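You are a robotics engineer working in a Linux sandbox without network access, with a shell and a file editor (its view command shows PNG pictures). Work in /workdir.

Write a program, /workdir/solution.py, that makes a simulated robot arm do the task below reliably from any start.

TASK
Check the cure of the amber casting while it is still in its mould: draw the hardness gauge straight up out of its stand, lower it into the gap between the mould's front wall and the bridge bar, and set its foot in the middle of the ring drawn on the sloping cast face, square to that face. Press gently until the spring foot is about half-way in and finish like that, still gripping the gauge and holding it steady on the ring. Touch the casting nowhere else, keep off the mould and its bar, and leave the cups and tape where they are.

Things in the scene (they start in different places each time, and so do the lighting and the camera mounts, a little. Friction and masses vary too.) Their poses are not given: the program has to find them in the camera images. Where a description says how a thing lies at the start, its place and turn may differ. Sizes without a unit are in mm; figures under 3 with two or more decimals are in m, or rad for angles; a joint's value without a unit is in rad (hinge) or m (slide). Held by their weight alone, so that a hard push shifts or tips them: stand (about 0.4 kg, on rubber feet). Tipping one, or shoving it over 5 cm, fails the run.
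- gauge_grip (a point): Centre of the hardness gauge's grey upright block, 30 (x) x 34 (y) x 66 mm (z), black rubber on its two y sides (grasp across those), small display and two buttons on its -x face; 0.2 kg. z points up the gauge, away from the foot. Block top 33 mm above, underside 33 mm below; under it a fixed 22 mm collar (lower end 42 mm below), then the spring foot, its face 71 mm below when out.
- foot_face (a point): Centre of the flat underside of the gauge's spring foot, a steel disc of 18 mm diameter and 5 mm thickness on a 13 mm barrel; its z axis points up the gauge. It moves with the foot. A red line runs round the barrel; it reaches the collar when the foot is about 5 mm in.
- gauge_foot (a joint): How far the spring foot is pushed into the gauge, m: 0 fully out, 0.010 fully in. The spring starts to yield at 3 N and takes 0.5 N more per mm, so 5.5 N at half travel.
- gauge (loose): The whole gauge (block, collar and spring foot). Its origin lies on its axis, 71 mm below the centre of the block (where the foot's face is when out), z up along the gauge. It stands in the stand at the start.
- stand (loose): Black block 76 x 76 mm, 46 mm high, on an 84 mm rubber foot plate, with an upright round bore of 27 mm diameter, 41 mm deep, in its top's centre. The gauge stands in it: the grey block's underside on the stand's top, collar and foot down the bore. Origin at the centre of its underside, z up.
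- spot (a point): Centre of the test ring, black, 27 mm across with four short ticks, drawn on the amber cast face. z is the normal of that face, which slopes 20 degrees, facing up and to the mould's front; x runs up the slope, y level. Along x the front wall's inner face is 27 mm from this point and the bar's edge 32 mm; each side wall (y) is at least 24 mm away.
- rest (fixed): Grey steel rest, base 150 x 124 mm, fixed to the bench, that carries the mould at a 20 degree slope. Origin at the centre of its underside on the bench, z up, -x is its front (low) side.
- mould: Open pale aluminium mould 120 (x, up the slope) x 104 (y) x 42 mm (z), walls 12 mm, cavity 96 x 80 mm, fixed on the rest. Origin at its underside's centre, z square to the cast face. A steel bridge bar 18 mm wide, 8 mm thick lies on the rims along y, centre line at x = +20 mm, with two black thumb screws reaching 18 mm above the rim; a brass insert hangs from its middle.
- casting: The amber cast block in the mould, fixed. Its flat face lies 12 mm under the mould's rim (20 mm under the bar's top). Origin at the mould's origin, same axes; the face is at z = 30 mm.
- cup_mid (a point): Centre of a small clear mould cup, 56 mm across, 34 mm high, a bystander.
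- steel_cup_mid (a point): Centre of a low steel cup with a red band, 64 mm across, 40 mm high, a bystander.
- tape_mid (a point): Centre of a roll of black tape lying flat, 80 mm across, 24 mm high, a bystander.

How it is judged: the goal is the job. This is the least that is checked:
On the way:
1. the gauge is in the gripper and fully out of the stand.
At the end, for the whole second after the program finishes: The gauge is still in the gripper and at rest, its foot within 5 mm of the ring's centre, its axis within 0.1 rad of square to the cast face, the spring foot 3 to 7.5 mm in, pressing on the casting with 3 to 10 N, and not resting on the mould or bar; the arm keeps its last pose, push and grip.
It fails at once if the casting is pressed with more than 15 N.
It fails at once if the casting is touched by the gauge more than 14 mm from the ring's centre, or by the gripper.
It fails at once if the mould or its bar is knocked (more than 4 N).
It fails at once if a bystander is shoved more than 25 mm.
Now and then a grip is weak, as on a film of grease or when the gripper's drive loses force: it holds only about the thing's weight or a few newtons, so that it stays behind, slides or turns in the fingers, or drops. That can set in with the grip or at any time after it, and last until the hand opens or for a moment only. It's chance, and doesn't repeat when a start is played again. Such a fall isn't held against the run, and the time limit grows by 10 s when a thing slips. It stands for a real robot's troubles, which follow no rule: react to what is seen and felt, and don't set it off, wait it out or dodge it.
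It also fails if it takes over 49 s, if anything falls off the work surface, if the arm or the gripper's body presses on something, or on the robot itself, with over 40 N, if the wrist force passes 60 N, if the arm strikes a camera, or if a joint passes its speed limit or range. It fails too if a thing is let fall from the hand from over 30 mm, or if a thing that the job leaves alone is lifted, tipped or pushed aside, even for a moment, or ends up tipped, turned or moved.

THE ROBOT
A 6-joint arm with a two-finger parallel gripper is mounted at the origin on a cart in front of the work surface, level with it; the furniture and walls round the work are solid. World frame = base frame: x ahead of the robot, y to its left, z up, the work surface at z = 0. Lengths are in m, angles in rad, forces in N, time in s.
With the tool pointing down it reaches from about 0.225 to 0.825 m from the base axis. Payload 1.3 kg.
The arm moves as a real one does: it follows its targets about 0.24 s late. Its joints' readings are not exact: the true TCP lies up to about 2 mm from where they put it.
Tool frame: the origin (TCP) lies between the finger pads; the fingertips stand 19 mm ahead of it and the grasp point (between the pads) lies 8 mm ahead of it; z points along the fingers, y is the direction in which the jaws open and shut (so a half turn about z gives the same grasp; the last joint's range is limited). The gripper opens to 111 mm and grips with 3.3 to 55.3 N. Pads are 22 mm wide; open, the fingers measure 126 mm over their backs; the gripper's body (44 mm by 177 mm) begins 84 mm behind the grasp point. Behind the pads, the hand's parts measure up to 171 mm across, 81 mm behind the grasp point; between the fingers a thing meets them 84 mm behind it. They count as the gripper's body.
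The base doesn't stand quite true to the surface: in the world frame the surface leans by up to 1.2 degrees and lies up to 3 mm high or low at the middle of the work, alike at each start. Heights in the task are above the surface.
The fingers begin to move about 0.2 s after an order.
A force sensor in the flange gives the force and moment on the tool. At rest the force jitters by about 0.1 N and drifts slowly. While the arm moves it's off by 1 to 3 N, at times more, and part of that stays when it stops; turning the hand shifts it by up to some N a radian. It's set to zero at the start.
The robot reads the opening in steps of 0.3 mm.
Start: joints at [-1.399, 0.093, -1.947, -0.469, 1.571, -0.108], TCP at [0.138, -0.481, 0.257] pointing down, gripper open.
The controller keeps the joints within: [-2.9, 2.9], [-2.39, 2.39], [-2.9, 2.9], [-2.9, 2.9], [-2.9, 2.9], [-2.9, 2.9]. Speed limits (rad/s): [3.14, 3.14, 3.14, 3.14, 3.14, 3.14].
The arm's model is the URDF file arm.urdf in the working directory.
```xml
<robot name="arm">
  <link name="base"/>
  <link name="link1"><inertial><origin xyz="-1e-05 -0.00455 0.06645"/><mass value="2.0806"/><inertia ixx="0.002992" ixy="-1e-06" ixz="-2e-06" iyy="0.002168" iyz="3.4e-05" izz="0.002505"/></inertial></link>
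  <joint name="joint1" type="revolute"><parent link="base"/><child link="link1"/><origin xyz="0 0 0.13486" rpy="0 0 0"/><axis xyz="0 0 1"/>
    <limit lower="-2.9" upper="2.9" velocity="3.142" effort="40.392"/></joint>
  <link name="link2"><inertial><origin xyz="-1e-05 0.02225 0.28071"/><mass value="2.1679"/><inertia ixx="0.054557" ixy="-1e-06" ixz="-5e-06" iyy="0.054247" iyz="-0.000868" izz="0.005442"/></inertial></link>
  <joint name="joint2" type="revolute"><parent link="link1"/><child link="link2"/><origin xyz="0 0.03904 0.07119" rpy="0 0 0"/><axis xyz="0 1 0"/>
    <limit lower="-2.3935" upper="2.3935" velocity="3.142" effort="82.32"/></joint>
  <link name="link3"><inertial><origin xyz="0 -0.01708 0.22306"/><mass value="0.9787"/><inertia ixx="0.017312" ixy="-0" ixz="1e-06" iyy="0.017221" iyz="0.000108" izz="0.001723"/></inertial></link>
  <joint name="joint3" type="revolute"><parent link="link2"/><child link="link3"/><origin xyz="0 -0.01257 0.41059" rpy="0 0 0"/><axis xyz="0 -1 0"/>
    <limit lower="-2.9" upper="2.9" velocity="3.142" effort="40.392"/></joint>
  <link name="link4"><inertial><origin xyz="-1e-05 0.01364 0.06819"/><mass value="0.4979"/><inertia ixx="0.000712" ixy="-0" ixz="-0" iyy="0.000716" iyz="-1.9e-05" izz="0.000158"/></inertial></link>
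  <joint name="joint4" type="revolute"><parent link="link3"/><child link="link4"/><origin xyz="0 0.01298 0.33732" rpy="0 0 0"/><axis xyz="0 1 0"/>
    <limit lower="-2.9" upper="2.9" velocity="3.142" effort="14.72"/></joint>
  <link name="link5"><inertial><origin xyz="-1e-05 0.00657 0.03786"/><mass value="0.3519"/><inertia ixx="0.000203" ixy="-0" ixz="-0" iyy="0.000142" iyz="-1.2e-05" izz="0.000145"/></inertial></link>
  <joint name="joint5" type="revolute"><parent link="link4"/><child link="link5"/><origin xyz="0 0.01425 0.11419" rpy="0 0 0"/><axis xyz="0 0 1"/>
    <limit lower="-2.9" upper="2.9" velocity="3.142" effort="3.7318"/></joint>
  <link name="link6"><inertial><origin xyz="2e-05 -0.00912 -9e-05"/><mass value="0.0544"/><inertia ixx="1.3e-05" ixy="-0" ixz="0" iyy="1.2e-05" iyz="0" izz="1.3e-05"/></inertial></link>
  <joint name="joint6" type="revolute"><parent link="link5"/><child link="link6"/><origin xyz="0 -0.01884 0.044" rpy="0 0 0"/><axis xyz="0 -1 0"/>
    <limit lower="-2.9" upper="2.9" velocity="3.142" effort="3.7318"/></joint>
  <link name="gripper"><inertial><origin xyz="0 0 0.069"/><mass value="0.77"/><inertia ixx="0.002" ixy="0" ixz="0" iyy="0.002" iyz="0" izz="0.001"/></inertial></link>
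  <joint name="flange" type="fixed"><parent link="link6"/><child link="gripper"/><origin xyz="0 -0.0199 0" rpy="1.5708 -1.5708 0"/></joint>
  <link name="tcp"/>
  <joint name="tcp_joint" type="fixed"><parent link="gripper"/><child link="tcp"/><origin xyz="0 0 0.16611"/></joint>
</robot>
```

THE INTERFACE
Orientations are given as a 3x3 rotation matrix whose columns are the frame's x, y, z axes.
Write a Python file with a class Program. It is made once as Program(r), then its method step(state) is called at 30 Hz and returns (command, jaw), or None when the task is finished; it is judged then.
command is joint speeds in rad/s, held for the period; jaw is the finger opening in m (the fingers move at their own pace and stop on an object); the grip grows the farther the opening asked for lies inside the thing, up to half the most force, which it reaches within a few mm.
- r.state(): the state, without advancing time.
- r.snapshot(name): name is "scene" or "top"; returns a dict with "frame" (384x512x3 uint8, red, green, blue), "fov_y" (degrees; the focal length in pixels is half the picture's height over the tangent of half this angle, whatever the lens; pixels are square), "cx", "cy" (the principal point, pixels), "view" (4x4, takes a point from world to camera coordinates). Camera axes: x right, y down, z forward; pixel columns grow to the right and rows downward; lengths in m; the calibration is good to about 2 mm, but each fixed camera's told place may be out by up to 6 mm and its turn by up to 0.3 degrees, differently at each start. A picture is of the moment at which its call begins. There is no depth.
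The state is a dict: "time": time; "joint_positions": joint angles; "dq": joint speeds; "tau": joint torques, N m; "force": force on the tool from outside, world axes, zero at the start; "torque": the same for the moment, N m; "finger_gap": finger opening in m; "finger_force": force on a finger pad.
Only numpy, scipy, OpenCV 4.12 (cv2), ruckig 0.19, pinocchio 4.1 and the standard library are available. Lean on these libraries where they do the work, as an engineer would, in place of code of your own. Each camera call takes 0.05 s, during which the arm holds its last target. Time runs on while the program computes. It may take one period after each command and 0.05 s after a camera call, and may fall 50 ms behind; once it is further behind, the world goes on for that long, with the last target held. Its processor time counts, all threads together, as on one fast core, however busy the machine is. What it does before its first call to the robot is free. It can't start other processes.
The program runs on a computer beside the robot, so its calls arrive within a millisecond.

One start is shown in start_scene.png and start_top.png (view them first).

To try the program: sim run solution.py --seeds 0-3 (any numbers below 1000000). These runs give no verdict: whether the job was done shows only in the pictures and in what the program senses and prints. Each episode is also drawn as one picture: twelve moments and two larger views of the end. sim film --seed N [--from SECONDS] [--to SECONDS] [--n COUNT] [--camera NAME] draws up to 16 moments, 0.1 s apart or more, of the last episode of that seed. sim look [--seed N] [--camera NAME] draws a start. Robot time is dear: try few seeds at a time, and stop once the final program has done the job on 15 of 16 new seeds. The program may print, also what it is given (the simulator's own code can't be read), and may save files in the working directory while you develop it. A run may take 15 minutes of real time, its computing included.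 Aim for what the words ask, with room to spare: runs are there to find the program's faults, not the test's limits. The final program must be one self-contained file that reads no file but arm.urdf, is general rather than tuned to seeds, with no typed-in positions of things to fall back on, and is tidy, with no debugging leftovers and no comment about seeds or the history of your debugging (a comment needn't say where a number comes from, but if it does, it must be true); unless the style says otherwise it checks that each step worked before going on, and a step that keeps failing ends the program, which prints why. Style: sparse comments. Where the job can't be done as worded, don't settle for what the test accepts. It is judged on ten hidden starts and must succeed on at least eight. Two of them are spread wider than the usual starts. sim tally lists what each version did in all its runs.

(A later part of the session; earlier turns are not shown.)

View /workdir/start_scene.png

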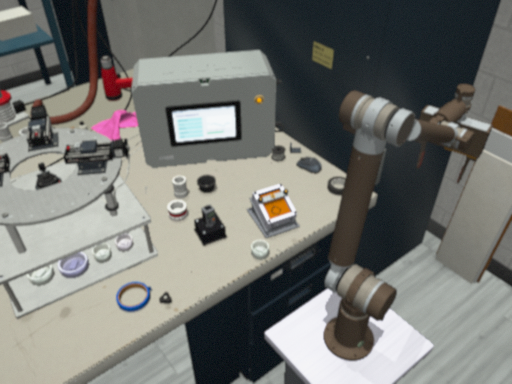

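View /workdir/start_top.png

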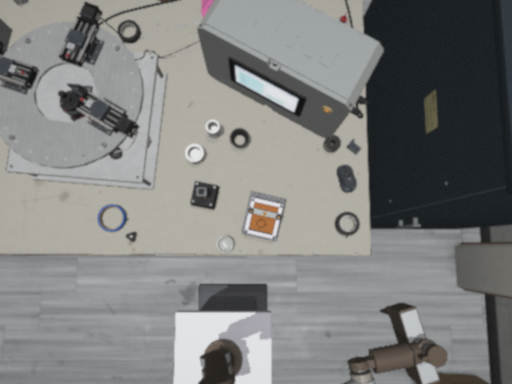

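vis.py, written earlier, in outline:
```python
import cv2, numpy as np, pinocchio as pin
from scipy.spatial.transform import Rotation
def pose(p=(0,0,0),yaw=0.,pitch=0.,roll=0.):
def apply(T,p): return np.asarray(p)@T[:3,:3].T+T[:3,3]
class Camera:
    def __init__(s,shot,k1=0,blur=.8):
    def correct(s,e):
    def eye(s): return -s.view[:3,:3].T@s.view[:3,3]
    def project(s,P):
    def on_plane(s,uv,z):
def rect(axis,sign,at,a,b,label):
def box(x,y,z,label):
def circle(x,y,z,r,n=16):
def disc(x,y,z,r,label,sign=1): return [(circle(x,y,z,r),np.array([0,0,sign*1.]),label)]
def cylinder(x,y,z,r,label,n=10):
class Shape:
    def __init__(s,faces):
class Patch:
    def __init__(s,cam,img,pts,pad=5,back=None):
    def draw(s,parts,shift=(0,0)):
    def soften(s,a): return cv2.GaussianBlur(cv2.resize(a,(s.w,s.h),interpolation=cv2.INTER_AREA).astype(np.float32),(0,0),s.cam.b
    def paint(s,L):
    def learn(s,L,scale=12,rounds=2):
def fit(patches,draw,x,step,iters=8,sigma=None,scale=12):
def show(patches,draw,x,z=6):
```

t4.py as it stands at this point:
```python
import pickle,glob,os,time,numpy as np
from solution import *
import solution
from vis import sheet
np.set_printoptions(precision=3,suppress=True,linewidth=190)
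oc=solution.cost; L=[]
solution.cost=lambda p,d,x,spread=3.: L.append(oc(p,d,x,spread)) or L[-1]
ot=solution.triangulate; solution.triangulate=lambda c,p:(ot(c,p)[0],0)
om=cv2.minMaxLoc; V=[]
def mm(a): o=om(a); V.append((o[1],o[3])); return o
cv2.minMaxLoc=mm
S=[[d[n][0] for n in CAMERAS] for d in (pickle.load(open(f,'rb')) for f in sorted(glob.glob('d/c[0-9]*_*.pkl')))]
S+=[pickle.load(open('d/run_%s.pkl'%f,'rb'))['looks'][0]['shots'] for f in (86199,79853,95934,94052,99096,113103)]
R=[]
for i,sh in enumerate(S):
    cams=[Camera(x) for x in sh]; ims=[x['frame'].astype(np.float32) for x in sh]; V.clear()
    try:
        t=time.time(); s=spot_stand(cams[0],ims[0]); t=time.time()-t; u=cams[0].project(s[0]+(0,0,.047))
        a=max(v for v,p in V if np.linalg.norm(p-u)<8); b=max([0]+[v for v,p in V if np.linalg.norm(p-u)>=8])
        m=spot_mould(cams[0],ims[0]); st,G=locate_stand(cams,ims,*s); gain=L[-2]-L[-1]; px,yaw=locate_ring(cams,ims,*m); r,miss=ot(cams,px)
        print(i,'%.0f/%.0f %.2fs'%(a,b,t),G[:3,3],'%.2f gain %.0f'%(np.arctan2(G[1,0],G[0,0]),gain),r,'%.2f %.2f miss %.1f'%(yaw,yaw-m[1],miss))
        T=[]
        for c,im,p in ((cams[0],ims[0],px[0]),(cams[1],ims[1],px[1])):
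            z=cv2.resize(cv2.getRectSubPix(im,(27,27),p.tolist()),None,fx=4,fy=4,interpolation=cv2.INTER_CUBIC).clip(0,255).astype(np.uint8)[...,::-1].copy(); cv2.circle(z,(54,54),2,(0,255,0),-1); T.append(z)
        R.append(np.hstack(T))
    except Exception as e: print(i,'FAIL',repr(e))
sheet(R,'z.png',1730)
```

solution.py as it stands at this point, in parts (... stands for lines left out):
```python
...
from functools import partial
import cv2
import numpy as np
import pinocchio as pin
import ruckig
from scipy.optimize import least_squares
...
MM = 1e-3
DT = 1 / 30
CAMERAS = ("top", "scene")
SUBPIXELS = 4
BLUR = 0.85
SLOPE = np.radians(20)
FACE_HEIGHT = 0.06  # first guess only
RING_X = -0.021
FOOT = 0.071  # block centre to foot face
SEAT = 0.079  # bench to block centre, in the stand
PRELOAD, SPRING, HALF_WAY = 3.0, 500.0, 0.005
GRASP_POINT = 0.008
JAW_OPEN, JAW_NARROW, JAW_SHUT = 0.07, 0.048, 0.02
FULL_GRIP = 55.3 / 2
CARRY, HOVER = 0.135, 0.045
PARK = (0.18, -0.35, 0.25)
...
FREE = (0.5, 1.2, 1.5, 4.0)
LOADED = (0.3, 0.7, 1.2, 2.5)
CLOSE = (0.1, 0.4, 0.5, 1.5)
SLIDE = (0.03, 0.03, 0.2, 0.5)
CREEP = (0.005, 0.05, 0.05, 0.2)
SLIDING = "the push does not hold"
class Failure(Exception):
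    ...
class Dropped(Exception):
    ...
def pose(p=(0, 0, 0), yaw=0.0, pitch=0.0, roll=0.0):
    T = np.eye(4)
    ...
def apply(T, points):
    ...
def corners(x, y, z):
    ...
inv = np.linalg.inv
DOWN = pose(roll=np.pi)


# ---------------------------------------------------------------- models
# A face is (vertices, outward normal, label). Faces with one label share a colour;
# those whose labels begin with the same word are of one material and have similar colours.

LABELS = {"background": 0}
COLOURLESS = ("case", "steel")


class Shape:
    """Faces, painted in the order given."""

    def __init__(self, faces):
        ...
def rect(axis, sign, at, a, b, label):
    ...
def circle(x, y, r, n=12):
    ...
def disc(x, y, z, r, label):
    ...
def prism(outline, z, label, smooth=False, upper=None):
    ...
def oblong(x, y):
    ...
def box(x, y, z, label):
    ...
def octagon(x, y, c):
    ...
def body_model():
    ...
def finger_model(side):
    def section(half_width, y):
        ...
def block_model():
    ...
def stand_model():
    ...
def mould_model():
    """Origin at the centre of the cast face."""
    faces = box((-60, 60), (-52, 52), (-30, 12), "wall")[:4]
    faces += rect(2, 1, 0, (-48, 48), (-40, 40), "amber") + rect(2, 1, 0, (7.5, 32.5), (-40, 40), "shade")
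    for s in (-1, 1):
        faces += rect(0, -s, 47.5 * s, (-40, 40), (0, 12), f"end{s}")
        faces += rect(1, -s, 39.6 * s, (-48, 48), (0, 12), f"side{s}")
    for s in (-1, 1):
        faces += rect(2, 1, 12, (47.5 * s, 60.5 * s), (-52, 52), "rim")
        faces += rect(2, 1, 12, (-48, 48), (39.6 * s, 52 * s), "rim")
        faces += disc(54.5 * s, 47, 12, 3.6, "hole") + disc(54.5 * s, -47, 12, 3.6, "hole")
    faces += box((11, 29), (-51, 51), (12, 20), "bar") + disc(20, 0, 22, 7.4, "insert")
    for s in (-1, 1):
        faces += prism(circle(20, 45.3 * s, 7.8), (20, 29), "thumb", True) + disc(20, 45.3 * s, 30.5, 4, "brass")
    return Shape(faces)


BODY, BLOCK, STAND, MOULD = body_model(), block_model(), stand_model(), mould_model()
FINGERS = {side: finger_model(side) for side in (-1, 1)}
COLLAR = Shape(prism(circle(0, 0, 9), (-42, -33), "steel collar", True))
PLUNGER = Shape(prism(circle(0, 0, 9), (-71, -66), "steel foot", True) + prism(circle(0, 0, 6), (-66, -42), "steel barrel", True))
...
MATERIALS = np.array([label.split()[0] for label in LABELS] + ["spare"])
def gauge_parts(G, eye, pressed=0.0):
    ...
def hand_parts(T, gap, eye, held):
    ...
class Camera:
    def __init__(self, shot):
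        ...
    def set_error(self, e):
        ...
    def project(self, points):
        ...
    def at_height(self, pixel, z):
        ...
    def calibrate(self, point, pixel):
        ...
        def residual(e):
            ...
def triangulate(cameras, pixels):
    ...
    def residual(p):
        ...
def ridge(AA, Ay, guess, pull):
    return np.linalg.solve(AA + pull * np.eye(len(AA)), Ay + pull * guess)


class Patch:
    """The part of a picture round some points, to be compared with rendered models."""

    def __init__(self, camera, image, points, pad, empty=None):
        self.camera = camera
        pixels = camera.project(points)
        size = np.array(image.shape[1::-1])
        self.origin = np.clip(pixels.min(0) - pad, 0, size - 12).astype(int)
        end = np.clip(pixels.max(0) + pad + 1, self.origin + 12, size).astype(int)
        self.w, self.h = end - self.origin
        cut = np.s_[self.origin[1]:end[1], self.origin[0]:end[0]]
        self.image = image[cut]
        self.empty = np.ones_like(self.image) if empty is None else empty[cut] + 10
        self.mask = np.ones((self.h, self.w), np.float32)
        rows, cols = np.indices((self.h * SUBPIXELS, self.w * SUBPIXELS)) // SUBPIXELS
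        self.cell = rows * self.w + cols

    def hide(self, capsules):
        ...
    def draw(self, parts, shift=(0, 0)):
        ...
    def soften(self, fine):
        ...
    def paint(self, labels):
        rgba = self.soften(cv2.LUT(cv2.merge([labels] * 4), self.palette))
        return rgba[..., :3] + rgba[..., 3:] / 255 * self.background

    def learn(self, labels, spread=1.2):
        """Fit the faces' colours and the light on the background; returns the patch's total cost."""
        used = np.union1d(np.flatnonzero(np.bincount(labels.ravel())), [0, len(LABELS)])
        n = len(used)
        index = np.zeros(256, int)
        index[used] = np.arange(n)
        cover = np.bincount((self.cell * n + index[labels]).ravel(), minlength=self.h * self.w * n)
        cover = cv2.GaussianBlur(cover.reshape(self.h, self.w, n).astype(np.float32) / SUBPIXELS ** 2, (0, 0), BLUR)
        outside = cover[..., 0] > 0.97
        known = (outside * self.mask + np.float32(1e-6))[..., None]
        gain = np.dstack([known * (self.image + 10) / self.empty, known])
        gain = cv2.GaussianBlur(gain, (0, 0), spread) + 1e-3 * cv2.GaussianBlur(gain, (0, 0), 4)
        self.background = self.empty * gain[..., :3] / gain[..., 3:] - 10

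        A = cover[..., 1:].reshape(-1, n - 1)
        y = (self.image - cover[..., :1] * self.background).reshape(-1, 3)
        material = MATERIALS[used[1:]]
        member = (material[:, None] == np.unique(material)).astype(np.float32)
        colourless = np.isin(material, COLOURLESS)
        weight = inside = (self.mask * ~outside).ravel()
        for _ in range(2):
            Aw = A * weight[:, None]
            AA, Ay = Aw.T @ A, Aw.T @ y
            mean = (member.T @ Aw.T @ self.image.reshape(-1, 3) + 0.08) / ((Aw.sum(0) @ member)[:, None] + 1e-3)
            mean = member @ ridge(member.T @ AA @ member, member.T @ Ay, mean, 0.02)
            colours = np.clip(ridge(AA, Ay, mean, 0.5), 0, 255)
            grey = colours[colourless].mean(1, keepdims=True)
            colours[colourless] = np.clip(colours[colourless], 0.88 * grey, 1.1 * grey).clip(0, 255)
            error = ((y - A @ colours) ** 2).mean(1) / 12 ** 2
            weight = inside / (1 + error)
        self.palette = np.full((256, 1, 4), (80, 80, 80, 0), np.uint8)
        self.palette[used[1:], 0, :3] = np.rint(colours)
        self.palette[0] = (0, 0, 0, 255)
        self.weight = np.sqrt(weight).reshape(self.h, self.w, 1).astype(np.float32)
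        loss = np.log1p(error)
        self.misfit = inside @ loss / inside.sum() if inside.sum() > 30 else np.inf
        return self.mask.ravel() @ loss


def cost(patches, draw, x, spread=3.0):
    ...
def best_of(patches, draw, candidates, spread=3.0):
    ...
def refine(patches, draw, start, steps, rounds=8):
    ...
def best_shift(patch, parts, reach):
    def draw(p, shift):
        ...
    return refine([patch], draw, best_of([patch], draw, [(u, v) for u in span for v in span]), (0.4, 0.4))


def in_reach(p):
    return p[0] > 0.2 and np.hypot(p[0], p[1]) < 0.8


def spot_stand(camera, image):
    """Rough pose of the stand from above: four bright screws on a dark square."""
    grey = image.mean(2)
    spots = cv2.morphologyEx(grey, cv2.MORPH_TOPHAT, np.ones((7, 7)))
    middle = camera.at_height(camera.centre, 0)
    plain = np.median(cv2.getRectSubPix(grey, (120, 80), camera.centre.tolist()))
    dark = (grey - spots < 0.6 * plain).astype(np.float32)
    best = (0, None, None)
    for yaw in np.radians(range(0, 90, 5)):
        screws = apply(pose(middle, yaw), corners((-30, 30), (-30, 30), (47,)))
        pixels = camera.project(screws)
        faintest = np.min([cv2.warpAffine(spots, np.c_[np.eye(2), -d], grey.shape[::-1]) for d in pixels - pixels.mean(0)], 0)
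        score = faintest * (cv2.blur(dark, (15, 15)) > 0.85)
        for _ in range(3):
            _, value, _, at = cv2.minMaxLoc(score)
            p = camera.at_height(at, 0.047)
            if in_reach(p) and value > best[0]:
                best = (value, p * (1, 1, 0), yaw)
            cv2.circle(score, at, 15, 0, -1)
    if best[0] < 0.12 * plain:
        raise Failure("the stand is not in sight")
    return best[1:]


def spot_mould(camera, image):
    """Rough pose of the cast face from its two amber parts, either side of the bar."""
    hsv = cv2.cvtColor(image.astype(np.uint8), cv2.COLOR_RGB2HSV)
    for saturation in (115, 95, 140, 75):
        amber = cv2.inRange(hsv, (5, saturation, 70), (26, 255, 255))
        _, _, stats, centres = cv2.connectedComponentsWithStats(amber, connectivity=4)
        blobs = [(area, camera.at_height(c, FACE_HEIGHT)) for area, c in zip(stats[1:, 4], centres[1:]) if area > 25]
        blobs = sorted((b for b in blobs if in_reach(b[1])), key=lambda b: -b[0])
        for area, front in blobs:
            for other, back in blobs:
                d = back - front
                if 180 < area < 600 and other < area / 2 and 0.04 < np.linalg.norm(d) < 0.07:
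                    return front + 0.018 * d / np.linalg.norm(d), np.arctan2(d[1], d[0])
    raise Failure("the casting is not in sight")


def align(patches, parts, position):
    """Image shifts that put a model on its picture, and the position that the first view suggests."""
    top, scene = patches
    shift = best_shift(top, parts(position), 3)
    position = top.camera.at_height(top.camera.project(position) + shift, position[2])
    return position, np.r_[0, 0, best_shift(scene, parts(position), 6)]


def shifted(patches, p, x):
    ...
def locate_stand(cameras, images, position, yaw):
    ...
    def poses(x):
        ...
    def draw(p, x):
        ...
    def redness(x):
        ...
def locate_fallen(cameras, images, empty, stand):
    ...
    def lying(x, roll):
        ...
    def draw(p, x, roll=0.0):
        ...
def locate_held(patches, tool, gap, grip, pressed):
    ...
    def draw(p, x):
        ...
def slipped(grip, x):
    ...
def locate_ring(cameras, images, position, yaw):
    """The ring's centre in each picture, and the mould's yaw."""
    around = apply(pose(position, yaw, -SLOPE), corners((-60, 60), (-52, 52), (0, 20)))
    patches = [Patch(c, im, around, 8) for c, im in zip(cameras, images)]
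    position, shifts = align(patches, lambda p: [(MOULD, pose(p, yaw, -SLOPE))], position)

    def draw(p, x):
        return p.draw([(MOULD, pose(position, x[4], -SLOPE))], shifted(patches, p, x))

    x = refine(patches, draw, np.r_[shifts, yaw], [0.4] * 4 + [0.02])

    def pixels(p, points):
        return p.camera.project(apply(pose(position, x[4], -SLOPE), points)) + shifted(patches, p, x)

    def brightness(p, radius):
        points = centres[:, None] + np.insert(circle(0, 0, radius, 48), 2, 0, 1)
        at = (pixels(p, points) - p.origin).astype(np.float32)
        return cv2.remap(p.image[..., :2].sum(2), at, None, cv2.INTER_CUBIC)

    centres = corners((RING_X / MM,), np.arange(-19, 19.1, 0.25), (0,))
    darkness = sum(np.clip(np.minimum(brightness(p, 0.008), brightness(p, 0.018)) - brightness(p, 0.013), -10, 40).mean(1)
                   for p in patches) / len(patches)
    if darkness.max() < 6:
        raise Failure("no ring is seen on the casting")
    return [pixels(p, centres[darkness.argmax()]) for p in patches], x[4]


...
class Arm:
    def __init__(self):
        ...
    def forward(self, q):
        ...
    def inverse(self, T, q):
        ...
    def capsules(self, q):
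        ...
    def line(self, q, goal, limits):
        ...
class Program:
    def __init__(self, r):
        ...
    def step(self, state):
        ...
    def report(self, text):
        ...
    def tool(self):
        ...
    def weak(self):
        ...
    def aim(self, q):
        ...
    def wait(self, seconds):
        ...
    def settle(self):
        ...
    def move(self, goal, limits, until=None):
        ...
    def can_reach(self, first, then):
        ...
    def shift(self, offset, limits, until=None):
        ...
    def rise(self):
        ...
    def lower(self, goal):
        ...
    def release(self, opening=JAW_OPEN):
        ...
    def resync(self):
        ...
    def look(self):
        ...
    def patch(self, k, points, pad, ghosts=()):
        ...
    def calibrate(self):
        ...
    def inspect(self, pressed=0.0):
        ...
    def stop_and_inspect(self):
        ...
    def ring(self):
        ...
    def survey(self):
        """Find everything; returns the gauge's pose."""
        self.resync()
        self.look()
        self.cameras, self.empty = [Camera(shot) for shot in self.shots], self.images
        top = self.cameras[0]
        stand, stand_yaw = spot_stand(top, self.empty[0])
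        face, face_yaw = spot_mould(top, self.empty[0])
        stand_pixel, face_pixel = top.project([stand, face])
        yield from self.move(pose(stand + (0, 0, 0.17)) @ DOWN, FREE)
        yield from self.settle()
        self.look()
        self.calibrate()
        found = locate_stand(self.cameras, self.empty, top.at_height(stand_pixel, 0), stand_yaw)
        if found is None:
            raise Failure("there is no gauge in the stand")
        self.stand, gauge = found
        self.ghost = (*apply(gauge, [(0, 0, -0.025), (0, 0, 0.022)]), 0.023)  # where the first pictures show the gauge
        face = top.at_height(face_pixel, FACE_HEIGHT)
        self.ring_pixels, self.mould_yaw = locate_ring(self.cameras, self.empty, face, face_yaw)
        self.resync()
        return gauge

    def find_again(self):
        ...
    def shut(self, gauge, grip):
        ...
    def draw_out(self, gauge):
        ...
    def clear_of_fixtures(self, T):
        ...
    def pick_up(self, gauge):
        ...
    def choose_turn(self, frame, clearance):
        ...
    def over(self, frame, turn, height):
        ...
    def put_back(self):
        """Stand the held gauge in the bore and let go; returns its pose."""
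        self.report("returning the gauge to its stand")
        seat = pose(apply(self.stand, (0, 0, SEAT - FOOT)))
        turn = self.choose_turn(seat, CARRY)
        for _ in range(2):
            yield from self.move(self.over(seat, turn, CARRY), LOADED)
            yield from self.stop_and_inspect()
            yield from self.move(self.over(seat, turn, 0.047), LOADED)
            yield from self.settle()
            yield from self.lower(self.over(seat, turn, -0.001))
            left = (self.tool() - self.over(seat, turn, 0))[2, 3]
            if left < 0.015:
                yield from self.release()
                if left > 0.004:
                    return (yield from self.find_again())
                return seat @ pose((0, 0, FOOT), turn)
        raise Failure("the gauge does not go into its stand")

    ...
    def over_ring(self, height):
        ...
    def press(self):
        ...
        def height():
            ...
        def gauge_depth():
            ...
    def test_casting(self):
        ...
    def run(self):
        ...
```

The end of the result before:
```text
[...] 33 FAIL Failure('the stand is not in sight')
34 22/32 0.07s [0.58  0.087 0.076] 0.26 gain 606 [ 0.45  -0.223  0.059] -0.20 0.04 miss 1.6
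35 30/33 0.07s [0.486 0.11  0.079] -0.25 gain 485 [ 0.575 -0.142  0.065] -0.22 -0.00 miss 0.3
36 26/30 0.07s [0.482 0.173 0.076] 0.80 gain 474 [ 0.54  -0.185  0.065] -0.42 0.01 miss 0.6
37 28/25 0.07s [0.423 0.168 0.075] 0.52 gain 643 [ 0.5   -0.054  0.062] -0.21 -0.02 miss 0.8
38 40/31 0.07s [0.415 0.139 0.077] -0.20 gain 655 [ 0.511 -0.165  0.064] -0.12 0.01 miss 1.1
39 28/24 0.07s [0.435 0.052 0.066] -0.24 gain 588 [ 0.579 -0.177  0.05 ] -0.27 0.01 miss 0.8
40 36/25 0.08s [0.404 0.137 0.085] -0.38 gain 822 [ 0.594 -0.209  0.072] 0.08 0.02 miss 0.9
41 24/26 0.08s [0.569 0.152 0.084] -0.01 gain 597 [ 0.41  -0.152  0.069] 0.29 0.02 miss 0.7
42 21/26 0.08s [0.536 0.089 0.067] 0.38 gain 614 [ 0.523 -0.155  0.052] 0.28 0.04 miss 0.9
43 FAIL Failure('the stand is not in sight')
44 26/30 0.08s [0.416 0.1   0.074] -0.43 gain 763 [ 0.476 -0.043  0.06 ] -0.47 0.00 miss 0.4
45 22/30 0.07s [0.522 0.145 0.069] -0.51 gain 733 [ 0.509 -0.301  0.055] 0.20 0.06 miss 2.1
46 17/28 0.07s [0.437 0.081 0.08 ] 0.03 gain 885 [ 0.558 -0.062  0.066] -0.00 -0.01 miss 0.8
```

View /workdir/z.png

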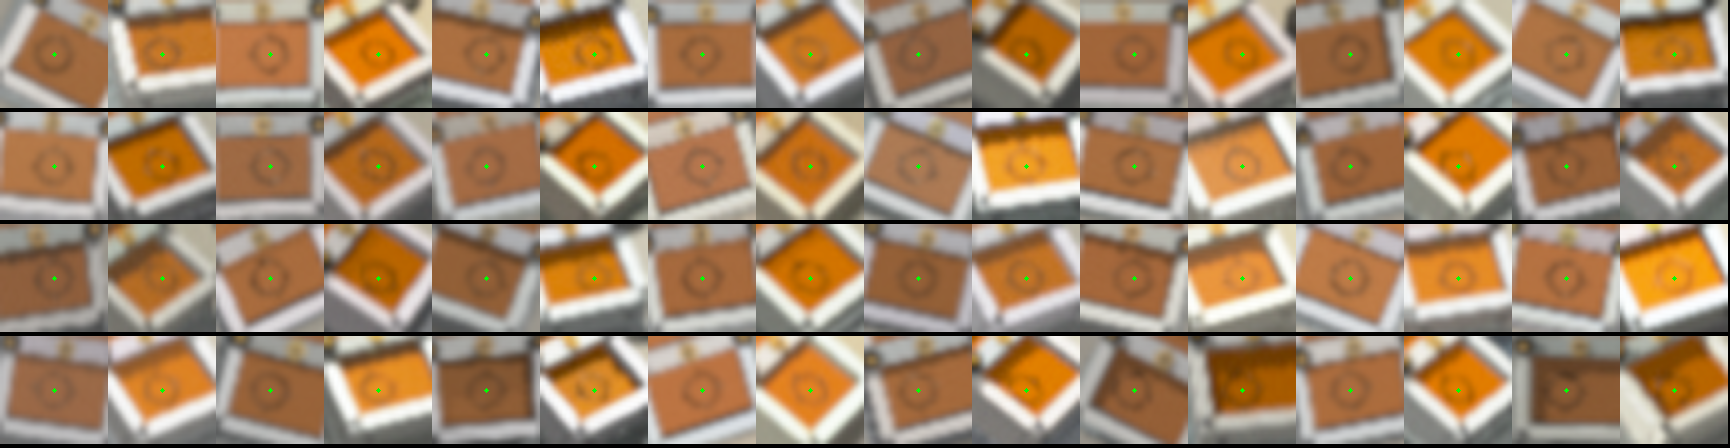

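```bash
cd /workdir; python3 - <<'E'
s=open('solution.py').read()
def rep(a,b,new):
    global s
    i=s.index(a); j=s.index(b,i) if b else len(s); s=s[:i]+new+s[j:]
rep("def spot_stand","def spot_mould",'''def spot_stand(camera, image):
    """Rough pose of the stand from above: the dark square that has bright screws."""
    middle = camera.at_height(camera.centre, 0)
    patch = Patch(camera, image, middle + corners((-60, 60), (-60, 60), (0,)), 0)
    yaws, scores = np.radians(range(0, 90, 10)), []
    for yaw in yaws:
        labels = patch.draw([(STAND, pose(middle, yaw))])
        template = patch.soften(np.isin(labels, (0, LABELS["screw"])).astype(np.uint8) * 255)
        scores.append(cv2.matchTemplate(image.mean(2), template, cv2.TM_CCOEFF_NORMED))
    score, turn = np.max(scores, 0), yaws[np.argmax(scores, 0)]
    found = []
    while len(found) < 4 and score.max() > 0.4:
        at = cv2.minMaxLoc(score)[3]
        cv2.circle(score, at, 15, 0, -1)
        p = camera.at_height(at + camera.project(middle + (0, 0, 0.03)) - patch.origin, 0.03)
        if in_reach(p):
            found.append(fit_screws(camera, image, p * (1, 1, 0), turn[at[::-1]]))
    contrast, position, yaw = max(found, key=lambda f: f[0], default=(0, None, None))
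    if contrast < 35:
        raise Failure("the stand is not in sight")
    return position, yaw


def fit_screws(camera, image, position, yaw):
    """Fit a stand at a likely place; returns how far its third-brightest screw stands out, and its pose."""
    patch = Patch(camera, image, position + corners((-55, 55), (-55, 55), (0, 50)), 4)

    def draw(p, x):
        return p.draw([(STAND, pose((x[0], x[1], 0), x[2])), (BLOCK, pose((x[0], x[1], SEAT), x[2]))])

    near = [(position[0] + a, position[1] + b, yaw + c) for a in (-0.005, 0, 0.005) for b in (-0.005, 0, 0.005)
            for c in (-0.12, 0, 0.12)]
    x = refine([patch], draw, best_of([patch], draw, near), (0.0015, 0.0015, 0.03), 4)

    def brightness(points):
        pixels = camera.project(apply(pose((x[0], x[1], 0), x[2]), points))
        return np.array([cv2.getRectSubPix(image, (1, 1), at.tolist()).mean() for at in pixels])

    screws = corners((-30, 30), (-30, 30), (47,))
    beside = np.maximum(brightness(screws * (0.6, 1, 1)), brightness(screws * (1, 0.6, 1)))
    return np.sort(brightness(screws) - beside)[1], np.array([x[0], x[1], 0]), x[2]


''')
open('solution.py','w').write(s)
t=open('t4.py').read()
t=t.replace("om=cv2.minMaxLoc; V=[]","om=solution.fit_screws; V=[]").replace("def mm(a): o=om(a); V.append((o[1],o[3])); return o\ncv2.minMaxLoc=mm","def mm(*a): o=om(*a); V.append(o[0]); return o\nsolution.fit_screws=mm")
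t=t.replace("a=max(v for v,p in V if np.linalg.norm(p-u)<8); b=max([0]+[v for v,p in V if np.linalg.norm(p-u)>=8])","b,a=sorted(V+[-99])[-2:]").replace("print(i,'FAIL',repr(e))","print(i,'FAIL',repr(e),V); pickle.dump(sh,open('d/bad%d.pkl'%i,'wb'))")
open('t4.py','w').write(t)
E
OMP_NUM_THREADS=1 python3 t4.py; cat > t5.py <<'E'
import pickle,numpy as np,solution
from solution import *
from vis import sheet,show
sh=pickle.load(open('d/bad8.pkl','rb')); cams=[Camera(x) for x in sh]; ims=[x['frame'].astype(np.float32) for x in sh]
m=spot_mould(cams[0],ims[0]); print(m); orf=solution.refine; R=[]
def rf(p,d,*a):
    x=orf(p,d,*a); print(x); R.extend(show(p,d,x,4)); return x
solution.refine=rf
try: locate_ring(cams,ims,*m)
except Failure as e: print(e)
sheet(R,'z.png',1300)
E
python3 t5.py
```

View /workdir/z.png

```text
0 86/34 0.25s [0.464 0.055 0.066] 0.54 gain 543 [ 0.545 -0.215  0.05 ] -0.49 0.02 miss 1.4
1 38/34 0.23s [ 0.387 -0.383  0.056] -1.93 gain 560 [ 0.432 -0.156  0.055] -0.25 -0.07 miss 0.1
2 67/0 0.23s [0.434 0.058 0.066] -0.44 gain 788 [ 0.609 -0.254  0.056] 0.06 0.01 miss 1.1
3 52/30 0.24s [0.429 0.187 0.073] -0.01 gain 635 [ 0.452 -0.132  0.058] 0.43 0.04 miss 0.9
4 80/33 0.24s [0.524 0.148 0.074] 0.10 gain 702 [ 0.543 -0.111  0.061] -0.23 -0.01 miss 1.3
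5 52/39 0.23s [0.515 0.168 0.087] -0.26 gain 552 [ 0.406 -0.198  0.074] 0.13 0.07 miss 0.7
6 78/29 0.23s [0.434 0.124 0.072] -0.19 gain 716 [ 0.461 -0.155  0.057] 0.05 0.02 miss 0.3
7 54/27 0.23s [0.524 0.123 0.077] -0.27 gain 534 [ 0.412 -0.204  0.063] 0.36 0.04 miss 0.4
8 FAIL Failure('no ring is seen on the casting') [np.float32(35.298183), np.float32(6.8758545), np.float32(17.692307), np.float32(-0.6044922)]
9 71/60 0.24s [0.445 0.148 0.076] 0.29 gain 679 [ 0.428 -0.255  0.062] -0.00 0.03 miss 0.5
10 60/28 0.22s [0.547 0.113 0.077] -0.53 gain 825 [ 0.422 -0.223  0.062] 0.11 0.03 miss 0.2
11 69/55 0.23s [0.462 0.059 0.079] 0.11 gain 773 [ 0.538 -0.18   0.065] 0.45 0.03 miss 0.2
12 71/23 0.26s [0.428 0.212 0.078] -0.20 gain 1106 [ 0.52  -0.189  0.068] 0.18 0.02 miss 0.7
13 40/20 0.24s [0.525 0.076 0.074] -0.07 gain 527 [ 0.593 -0.238  0.059] 0.20 0.03 miss 1.0
14 73/68 0.24s [0.414 0.206 0.067] -0.16 gain 631 [ 0.524 -0.233  0.052] -0.48 -0.01 miss 0.1
15 68/1 0.23s [ 0.549 -0.006  0.086] 0.67 gain 534 [ 0.535 -0.159  0.072] -0.10 0.03 miss 2.4
16 69/57 0.23s [0.504 0.078 0.069] -0.09 gain 651 [ 0.436 -0.174  0.053] 0.07 0.01 miss 0.4
17 57/49 0.24s [0.398 0.164 0.072] 0.12 gain 587 [ 0.56  -0.21   0.058] 0.24 0.05 miss 0.2
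18 61/47 0.22s [0.473 0.139 0.08 ] -0.09 gain 503 [ 0.474 -0.101  0.066] 0.31 0.00 miss 0.1
19 41/25 0.25s [0.582 0.068 0.079] 0.50 gain 836 [ 0.635 -0.188  0.068] 0.02 0.02 miss 0.2
20 49/49 0.25s [0.538 0.138 0.076] 0.14 gain 538 [ 0.489 -0.15   0.06 ] -0.40 0.00 miss 0.1
21 65/48 0.23s [0.429 0.062 0.08 ] -0.19 gain 753 [ 0.399 -0.176  0.066] -0.22 0.02 miss 1.2
22 60/10 0.23s [0.533 0.165 0.062] -0.02 gain 688 [ 0.541 -0.191  0.045] -0.41 -0.00 miss 0.0
23 60/53 0.25s [ 0.42  -0.347  0.101] -1.54 gain 829 [ 0.438 -0.16   0.071] 0.22 0.02 miss 0.9
24 50/-1 0.24s [0.546 0.158 0.072] 0.09 gain 563 [ 0.511 -0.184  0.059] -0.24 0.02 miss 0.7
25 64/35 0.23s [0.484 0.252 0.073] 0.26 gain 770 [ 0.552 -0.045  0.058] 0.15 -0.01 miss 0.5
26 62/24 0.23s [0.415 0.152 0.063] -0.46 gain 536 [ 0.522 -0.223  0.049] 0.24 0.05 miss 0.4
27 67/61 0.23s [0.482 0.174 0.074] 0.34 gain 577 [ 0.525 -0.099  0.062] -0.19 -0.02 miss 0.3
28 59/25 0.25s [0.42  0.149 0.07 ] 0.37 gain 542 [ 0.553 -0.245  0.058] 0.13 0.04 miss 1.9
29 70/33 0.25s [0.588 0.079 0.083] -0.06 gain 625 [ 0.417 -0.108  0.068] 0.43 0.02 miss 0.5
30 85/27 0.25s [0.483 0.049 0.076] 0.51 gain 576 [ 0.595 -0.236  0.063] -0.36 0.01 miss 1.1
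31 71/48 0.25s [0.499 0.121 0.073] -0.01 gain 826 [ 0.474 -0.1    0.058] 0.17 0.01 miss 0.4
32 53/44 0.25s [ 0.421 -0.381  0.093] -1.67 gain 654 [ 0.43  -0.189  0.063] 0.49 0.04 miss 2.2
33 60/3 0.25s [0.521 0.144 0.074] 0.05 gain 544 [ 0.455 -0.206  0.061] 0.08 0.03 miss 0.9
34 70/26 0.25s [0.58  0.087 0.076] 0.26 gain 608 [ 0.45  -0.223  0.059] -0.20 0.04 miss 1.6
35 80/44 0.23s [0.486 0.11  0.079] -0.25 gain 483 [ 0.575 -0.142  0.065] -0.22 -0.00 miss 0.3
36 69/56 0.24s [0.482 0.173 0.076] 0.80 gain 471 [ 0.54  -0.185  0.065] -0.42 0.01 miss 0.6
37 72/28 0.24s [0.423 0.168 0.075] 0.51 gain 639 [ 0.5   -0.054  0.062] -0.21 -0.02 miss 0.8
38 65/43 0.24s [0.415 0.139 0.078] -0.20 gain 658 [ 0.511 -0.165  0.064] -0.12 0.01 miss 1.1
39 54/47 0.23s [0.435 0.052 0.066] -0.24 gain 590 [ 0.579 -0.177  0.05 ] -0.27 0.01 miss 0.8
40 65/32 0.22s [0.404 0.137 0.085] -0.38 gain 822 [ 0.594 -0.209  0.072] 0.08 0.02 miss 0.9
41 76/70 0.25s [0.569 0.152 0.084] -0.02 gain 590 [ 0.41  -0.152  0.069] 0.29 0.02 miss 0.7
42 55/25 0.24s [0.536 0.089 0.067] 0.37 gain 615 [ 0.523 -0.155  0.052] 0.28 0.04 miss 0.9
43 47/34 0.24s [0.438 0.224 0.076] 0.62 gain 649 [ 0.494 -0.223  0.061] -0.36 0.02 miss 0.1
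44 74/23 0.25s [0.416 0.1   0.074] -0.44 gain 763 [ 0.476 -0.043  0.06 ] -0.47 0.00 miss 0.4
45 64/37 0.24s [0.522 0.145 0.069] -0.50 gain 730 [ 0.509 -0.301  0.055] 0.20 0.06 miss 2.1
46 55/5 0.26s [0.437 0.081 0.08 ] 0.04 gain 887 [ 0.558 -0.062  0.066] -0.00 -0.01 miss 0.8
(array([ 0.46386046, -0.10353843,  0.06      ]), np.float64(0.3634238512084185))
[0.70090229 1.91333891]
[-0.72988157  0.48962958]
[ 0.09828788  0.03240737 -0.78369583  0.55144744  0.39666259]
no ring is seen on the casting
```

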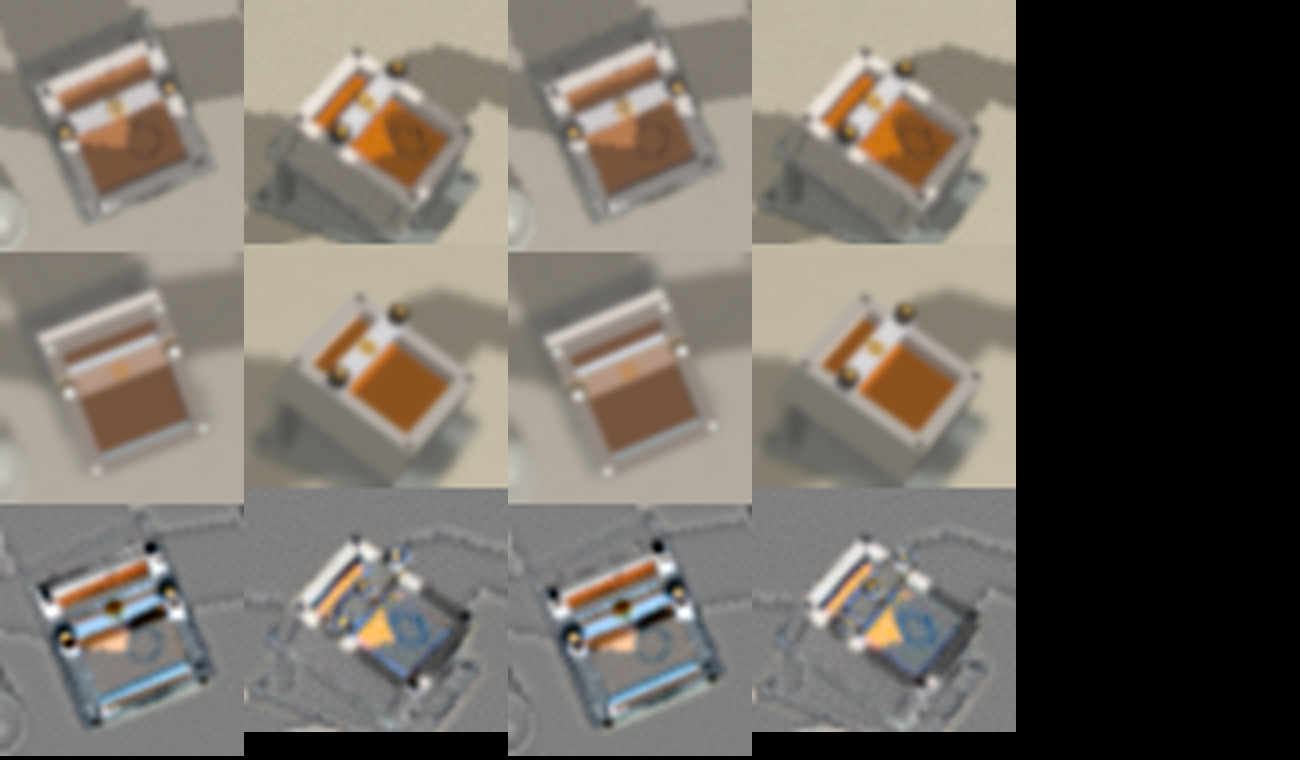

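```bash
cd /workdir; python3 - <<'E'
s=open('solution.py').read()
def sub(a,b):
    global s
    assert a in s,a
    s=s.replace(a,b)
def rep(a,b,new):
    global s
    i=s.index(a); j=s.index(b,i) if b else len(s); s=s[:i]+new+s[j:]
rep("def spot_stand","def spot_mould",'''def stand_likeness(camera, image, position, yaw):
    """How well the stand's outline, and the marks within it, match the picture near a place."""
    patch = Patch(camera, image, position + corners((-50, 50), (-50, 50), (0, 110)), 2)
    labels = patch.draw([(STAND, pose(position, yaw)), (BLOCK, pose(position + (0, 0, SEAT), yaw))])
    shades = np.select([np.isin(MATERIALS, ("background", "screw")), MATERIALS == "case"], [160, 80], 40).astype(np.uint8)
    shades[LABELS["case crown over"]] = 130
    template = patch.soften(shades[labels])
    inside = patch.soften((labels == 0).astype(np.uint8) * 255) < 20
    near = cv2.getRectSubPix(image, (patch.w + 12, patch.h + 12), (patch.origin + (np.r_[patch.w, patch.h] - 1) / 2).tolist())
    return sum(np.nan_to_num(cv2.matchTemplate(near.mean(2), template, cv2.TM_CCOEFF_NORMED, mask=mask), posinf=0)
               for mask in (None, inside.astype(np.uint8))).max() / 2


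def spot_stand(cameras, images):
    """Rough pose of the stand: of the dark squares seen from above, the one most like it in both views."""
    top = cameras[0]
    middle = top.at_height(top.centre, 0)
    patch = Patch(top, images[0], middle + corners((-60, 60), (-60, 60), (0,)), 0)
    yaws, scores = np.radians(range(0, 90, 10)), []
    for yaw in yaws:
        template = patch.soften((patch.draw([(STAND, pose(middle, yaw))]) == 0).astype(np.uint8) * 255)
        scores.append(cv2.matchTemplate(images[0].mean(2), template, cv2.TM_CCOEFF_NORMED))
    score, found, places = np.max(scores, 0), [], 0
    while places < 5 and score.max() > 0.4:
        at = cv2.minMaxLoc(score)[3]
        cv2.circle(score, at, 15, 0, -1)
        p = top.at_height(at + top.project(middle + (0, 0, 0.03)) - patch.origin, 0.03) * (1, 1, 0)
        if in_reach(p):
            places += 1
            found += [(np.mean([stand_likeness(c, im, p, yaw) for c, im in zip(cameras, images)]), p, yaw) for yaw in yaws]
    likeness, position, yaw = max(found, key=lambda f: f[0], default=(0, None, None))
    if likeness < 0.55:
        raise Failure("the stand is not in sight")
    return position, yaw


''')
sub("spot_stand(top, self.empty[0])","spot_stand(self.cameras, self.empty)")
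sub('COLOURLESS = ("case", "steel")','COLOURLESS = ("case", "steel", "rim", "bar", "wall", "end", "side")')
sub('f"end{s}"','f"end {s}"'); sub('f"side{s}"','f"side {s}"')
sub("return rgba[..., :3] + rgba[..., 3:] / 255 * self.background","return rgba[..., :3] * self.light + rgba[..., 3:] / 255 * self.background")
sub("def __init__(self, camera, image, points, pad, empty=None):\n        self.camera = camera","def __init__(self, camera, image, points, pad, empty=None, shadows=False):\n        self.camera, self.shadows = camera, shadows")
sub('''        for _ in range(2):
            Aw = A * weight[:, None]
''','''        self.light = np.ones((self.h, self.w, 1), np.float32)
        for last in (False, False, True) if self.shadows else (False, True):
            A = (cover[..., 1:] * self.light).reshape(-1, n - 1)
            Aw = A * weight[:, None]
''')
sub('''        A = cover[..., 1:].reshape(-1, n - 1)
''','')
sub('''            weight = inside / (1 + error)
''','''            if self.shadows and not last:
                model = cover[..., 1:] @ colours
                sums = np.dstack([(model * y.reshape(model.shape)).sum(2), (model * model).sum(2)]) * self.mask[..., None]
                sums = cv2.GaussianBlur(sums.astype(np.float32), (0, 0), 2.0) + 100
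                self.light = np.clip(sums[..., :1] / sums[..., 1:], 0.4, 2.2)
                error = ((y - (model * self.light).reshape(-1, 3)) ** 2).mean(1) / 12 ** 2
            weight = inside / (1 + error)
''')
sub("patches = [Patch(c, im, around, 8) for","patches = [Patch(c, im, around, 8, shadows=True) for")
sub("Fit the faces' colours and the light on the background;","Fit the faces' colours, the light on the background and any shadows on the model;")
open('solution.py','w').write(s)
t=open('t4.py').read()
t=t.replace("om=solution.fit_screws","om=solution.stand_likeness").replace("V.append(o[0])","V.append(o)").replace("solution.fit_screws=mm","solution.stand_likeness=mm").replace("spot_stand(cams[0],ims[0])","spot_stand(cams,ims)")
t=t.replace("b,a=sorted(V+[-99])[-2:]","b,a=100*np.sort(np.reshape(V,(-1,9,2)).mean(2).max(1))[-2:]").replace("repr(e),V)","repr(e))")
t=t.replace("px,yaw=locate_ring(cams,ims,*m);","t2=time.time(); px,yaw=locate_ring(cams,ims,*m); t2=time.time()-t2;").replace("miss %.1f'%(yaw,yaw-m[1],miss)","miss %.1f %.2fs'%(yaw,yaw-m[1],miss,t2)")
open('t4.py','w').write(t)
E
OMP_NUM_THREADS=1 python3 t4.py
```

View /workdir/z.png

```text
0 93/48 0.29s [0.464 0.055 0.066] 0.53 gain 535 [ 0.545 -0.215  0.05 ] -0.49 0.02 miss 1.4 0.33s
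1 88/40 0.25s [0.568 0.085 0.071] -0.32 gain 620 [ 0.432 -0.156  0.055] -0.25 -0.07 miss 0.1 0.40s
2 91/43 0.25s [0.434 0.058 0.066] -0.44 gain 788 [ 0.608 -0.254  0.056] 0.06 0.01 miss 1.0 0.33s
3 89/40 0.24s [0.429 0.187 0.073] -0.01 gain 636 [ 0.452 -0.132  0.058] 0.42 0.04 miss 0.9 0.40s
4 87/47 0.24s [0.524 0.148 0.074] 0.09 gain 702 [ 0.543 -0.111  0.061] -0.23 -0.01 miss 1.3 0.33s
5 89/41 0.24s [0.514 0.168 0.087] -0.26 gain 552 [ 0.406 -0.198  0.074] 0.13 0.07 miss 0.6 0.39s
6 93/38 0.24s [0.434 0.124 0.072] -0.19 gain 716 [ 0.461 -0.154  0.057] 0.05 0.02 miss 0.3 0.36s
7 87/39 0.24s [0.524 0.123 0.077] -0.26 gain 534 [ 0.412 -0.204  0.064] 0.36 0.04 miss 0.4 0.39s
8 80/47 0.25s [0.406 0.233 0.063] 0.34 gain 672 [ 0.451 -0.124  0.047] 0.40 0.04 miss 0.9 0.42s
9 89/38 0.24s [0.445 0.148 0.076] 0.29 gain 678 [ 0.428 -0.255  0.062] -0.00 0.03 miss 0.5 0.37s
10 89/41 0.26s [0.547 0.113 0.077] -0.53 gain 824 [ 0.422 -0.223  0.062] 0.11 0.03 miss 0.2 0.39s
11 93/41 0.24s [0.462 0.059 0.079] 0.11 gain 775 [ 0.538 -0.18   0.065] 0.45 0.04 miss 0.2 0.40s
12 86/47 0.25s [0.428 0.212 0.078] -0.20 gain 1104 [ 0.52  -0.189  0.068] 0.18 0.02 miss 0.7 0.36s
13 89/48 0.25s [0.525 0.077 0.074] -0.06 gain 527 [ 0.593 -0.238  0.059] 0.20 0.03 miss 1.0 0.35s
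14 90/43 0.25s [0.414 0.206 0.067] -0.16 gain 632 [ 0.524 -0.233  0.052] -0.48 -0.00 miss 0.1 0.33s
15 84/41 0.27s [ 0.549 -0.006  0.086] 0.67 gain 533 [ 0.535 -0.159  0.072] -0.10 0.03 miss 2.4 0.36s
16 88/38 0.24s [0.503 0.078 0.069] -0.09 gain 652 [ 0.436 -0.174  0.053] 0.07 0.01 miss 0.4 0.37s
17 85/37 0.26s [0.398 0.164 0.072] 0.11 gain 587 [ 0.56  -0.21   0.058] 0.24 0.05 miss 0.2 0.39s
18 89/42 0.25s [0.473 0.139 0.08 ] -0.09 gain 508 [ 0.474 -0.102  0.066] 0.31 0.01 miss 0.1 0.37s
19 82/47 0.24s [0.582 0.068 0.079] 0.50 gain 832 [ 0.636 -0.188  0.066] 0.02 0.02 miss 0.3 0.34s
20 88/36 0.23s [0.538 0.138 0.076] 0.14 gain 540 [ 0.489 -0.15   0.061] -0.40 0.00 miss 0.1 0.31s
21 92/38 0.24s [0.429 0.062 0.08 ] -0.19 gain 752 [ 0.399 -0.176  0.066] -0.22 0.02 miss 1.1 0.38s
22 87/43 0.28s [0.533 0.165 0.062] -0.02 gain 690 [ 0.541 -0.191  0.045] -0.41 -0.00 miss 0.0 0.30s
23 90/39 0.24s [0.416 0.06  0.083] 0.77 gain 537 [ 0.438 -0.16   0.071] 0.22 0.02 miss 0.9 0.39s
24 93/44 0.25s [0.546 0.158 0.072] 0.10 gain 563 [ 0.511 -0.184  0.059] -0.24 0.02 miss 0.6 0.35s
25 85/35 0.24s [0.484 0.252 0.073] 0.26 gain 773 [ 0.552 -0.045  0.059] 0.15 -0.01 miss 0.5 0.38s
26 88/43 0.25s [0.415 0.152 0.063] -0.46 gain 537 [ 0.522 -0.223  0.049] 0.24 0.05 miss 0.4 0.37s
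27 89/40 0.27s [0.482 0.174 0.074] 0.34 gain 575 [ 0.524 -0.099  0.062] -0.19 -0.02 miss 0.3 0.35s
28 90/43 0.27s [0.42  0.149 0.07 ] 0.36 gain 544 [ 0.554 -0.245  0.057] 0.13 0.04 miss 1.9 0.35s
29 88/43 0.26s [0.588 0.079 0.083] -0.06 gain 622 [ 0.417 -0.108  0.068] 0.43 0.02 miss 0.6 0.40s
30 94/36 0.23s [0.483 0.049 0.076] 0.50 gain 584 [ 0.594 -0.236  0.064] -0.36 0.01 miss 1.2 0.30s
31 87/39 0.24s [0.499 0.121 0.073] -0.01 gain 827 [ 0.474 -0.1    0.058] 0.17 0.01 miss 0.4 0.38s
32 88/41 0.24s [0.573 0.164 0.077] -0.29 gain 698 [ 0.43  -0.189  0.063] 0.48 0.03 miss 2.2 0.38s
33 86/45 0.25s [0.521 0.144 0.074] 0.06 gain 543 [ 0.455 -0.206  0.061] 0.08 0.02 miss 1.0 0.35s
34 91/41 0.25s [0.58  0.087 0.076] 0.26 gain 606 [ 0.45  -0.223  0.059] -0.20 0.04 miss 1.6 0.37s
35 88/44 0.27s [0.486 0.11  0.079] -0.25 gain 484 [ 0.575 -0.142  0.065] -0.22 -0.00 miss 0.3 0.35s
36 87/41 0.24s [0.483 0.173 0.076] 0.81 gain 464 [ 0.54  -0.184  0.065] -0.42 0.01 miss 0.6 0.34s
37 91/43 0.27s [0.423 0.168 0.075] 0.52 gain 646 [ 0.5   -0.054  0.063] -0.21 -0.02 miss 0.8 0.41s
38 87/40 0.26s [0.415 0.139 0.078] -0.20 gain 656 [ 0.511 -0.165  0.064] -0.12 0.01 miss 1.1 0.36s
39 90/44 0.28s [0.435 0.052 0.066] -0.25 gain 589 [ 0.579 -0.177  0.05 ] -0.28 0.01 miss 0.7 0.36s
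40 91/48 0.24s [0.404 0.137 0.085] -0.38 gain 822 [ 0.594 -0.209  0.073] 0.08 0.01 miss 0.9 0.34s
41 85/38 0.23s [0.569 0.152 0.084] -0.02 gain 585 [ 0.41  -0.152  0.069] 0.29 0.02 miss 0.8 0.38s
42 89/45 0.25s [0.536 0.089 0.067] 0.38 gain 613 [ 0.523 -0.155  0.052] 0.28 0.04 miss 0.9 0.38s
43 93/43 0.25s [0.438 0.224 0.076] 0.61 gain 650 [ 0.494 -0.223  0.061] -0.36 0.02 miss 0.1 0.35s
44 87/45 0.24s [0.416 0.1   0.074] -0.43 gain 763 [ 0.476 -0.043  0.06 ] -0.47 0.00 miss 0.4 0.33s
45 90/37 0.25s [0.522 0.145 0.069] -0.50 gain 725 [ 0.509 -0.301  0.054] 0.20 0.06 miss 2.2 0.39s
46 90/42 0.24s [0.437 0.081 0.08 ] 0.04 gain 892 [ 0.558 -0.062  0.066] -0.00 -0.01 miss 0.9 0.35s
```

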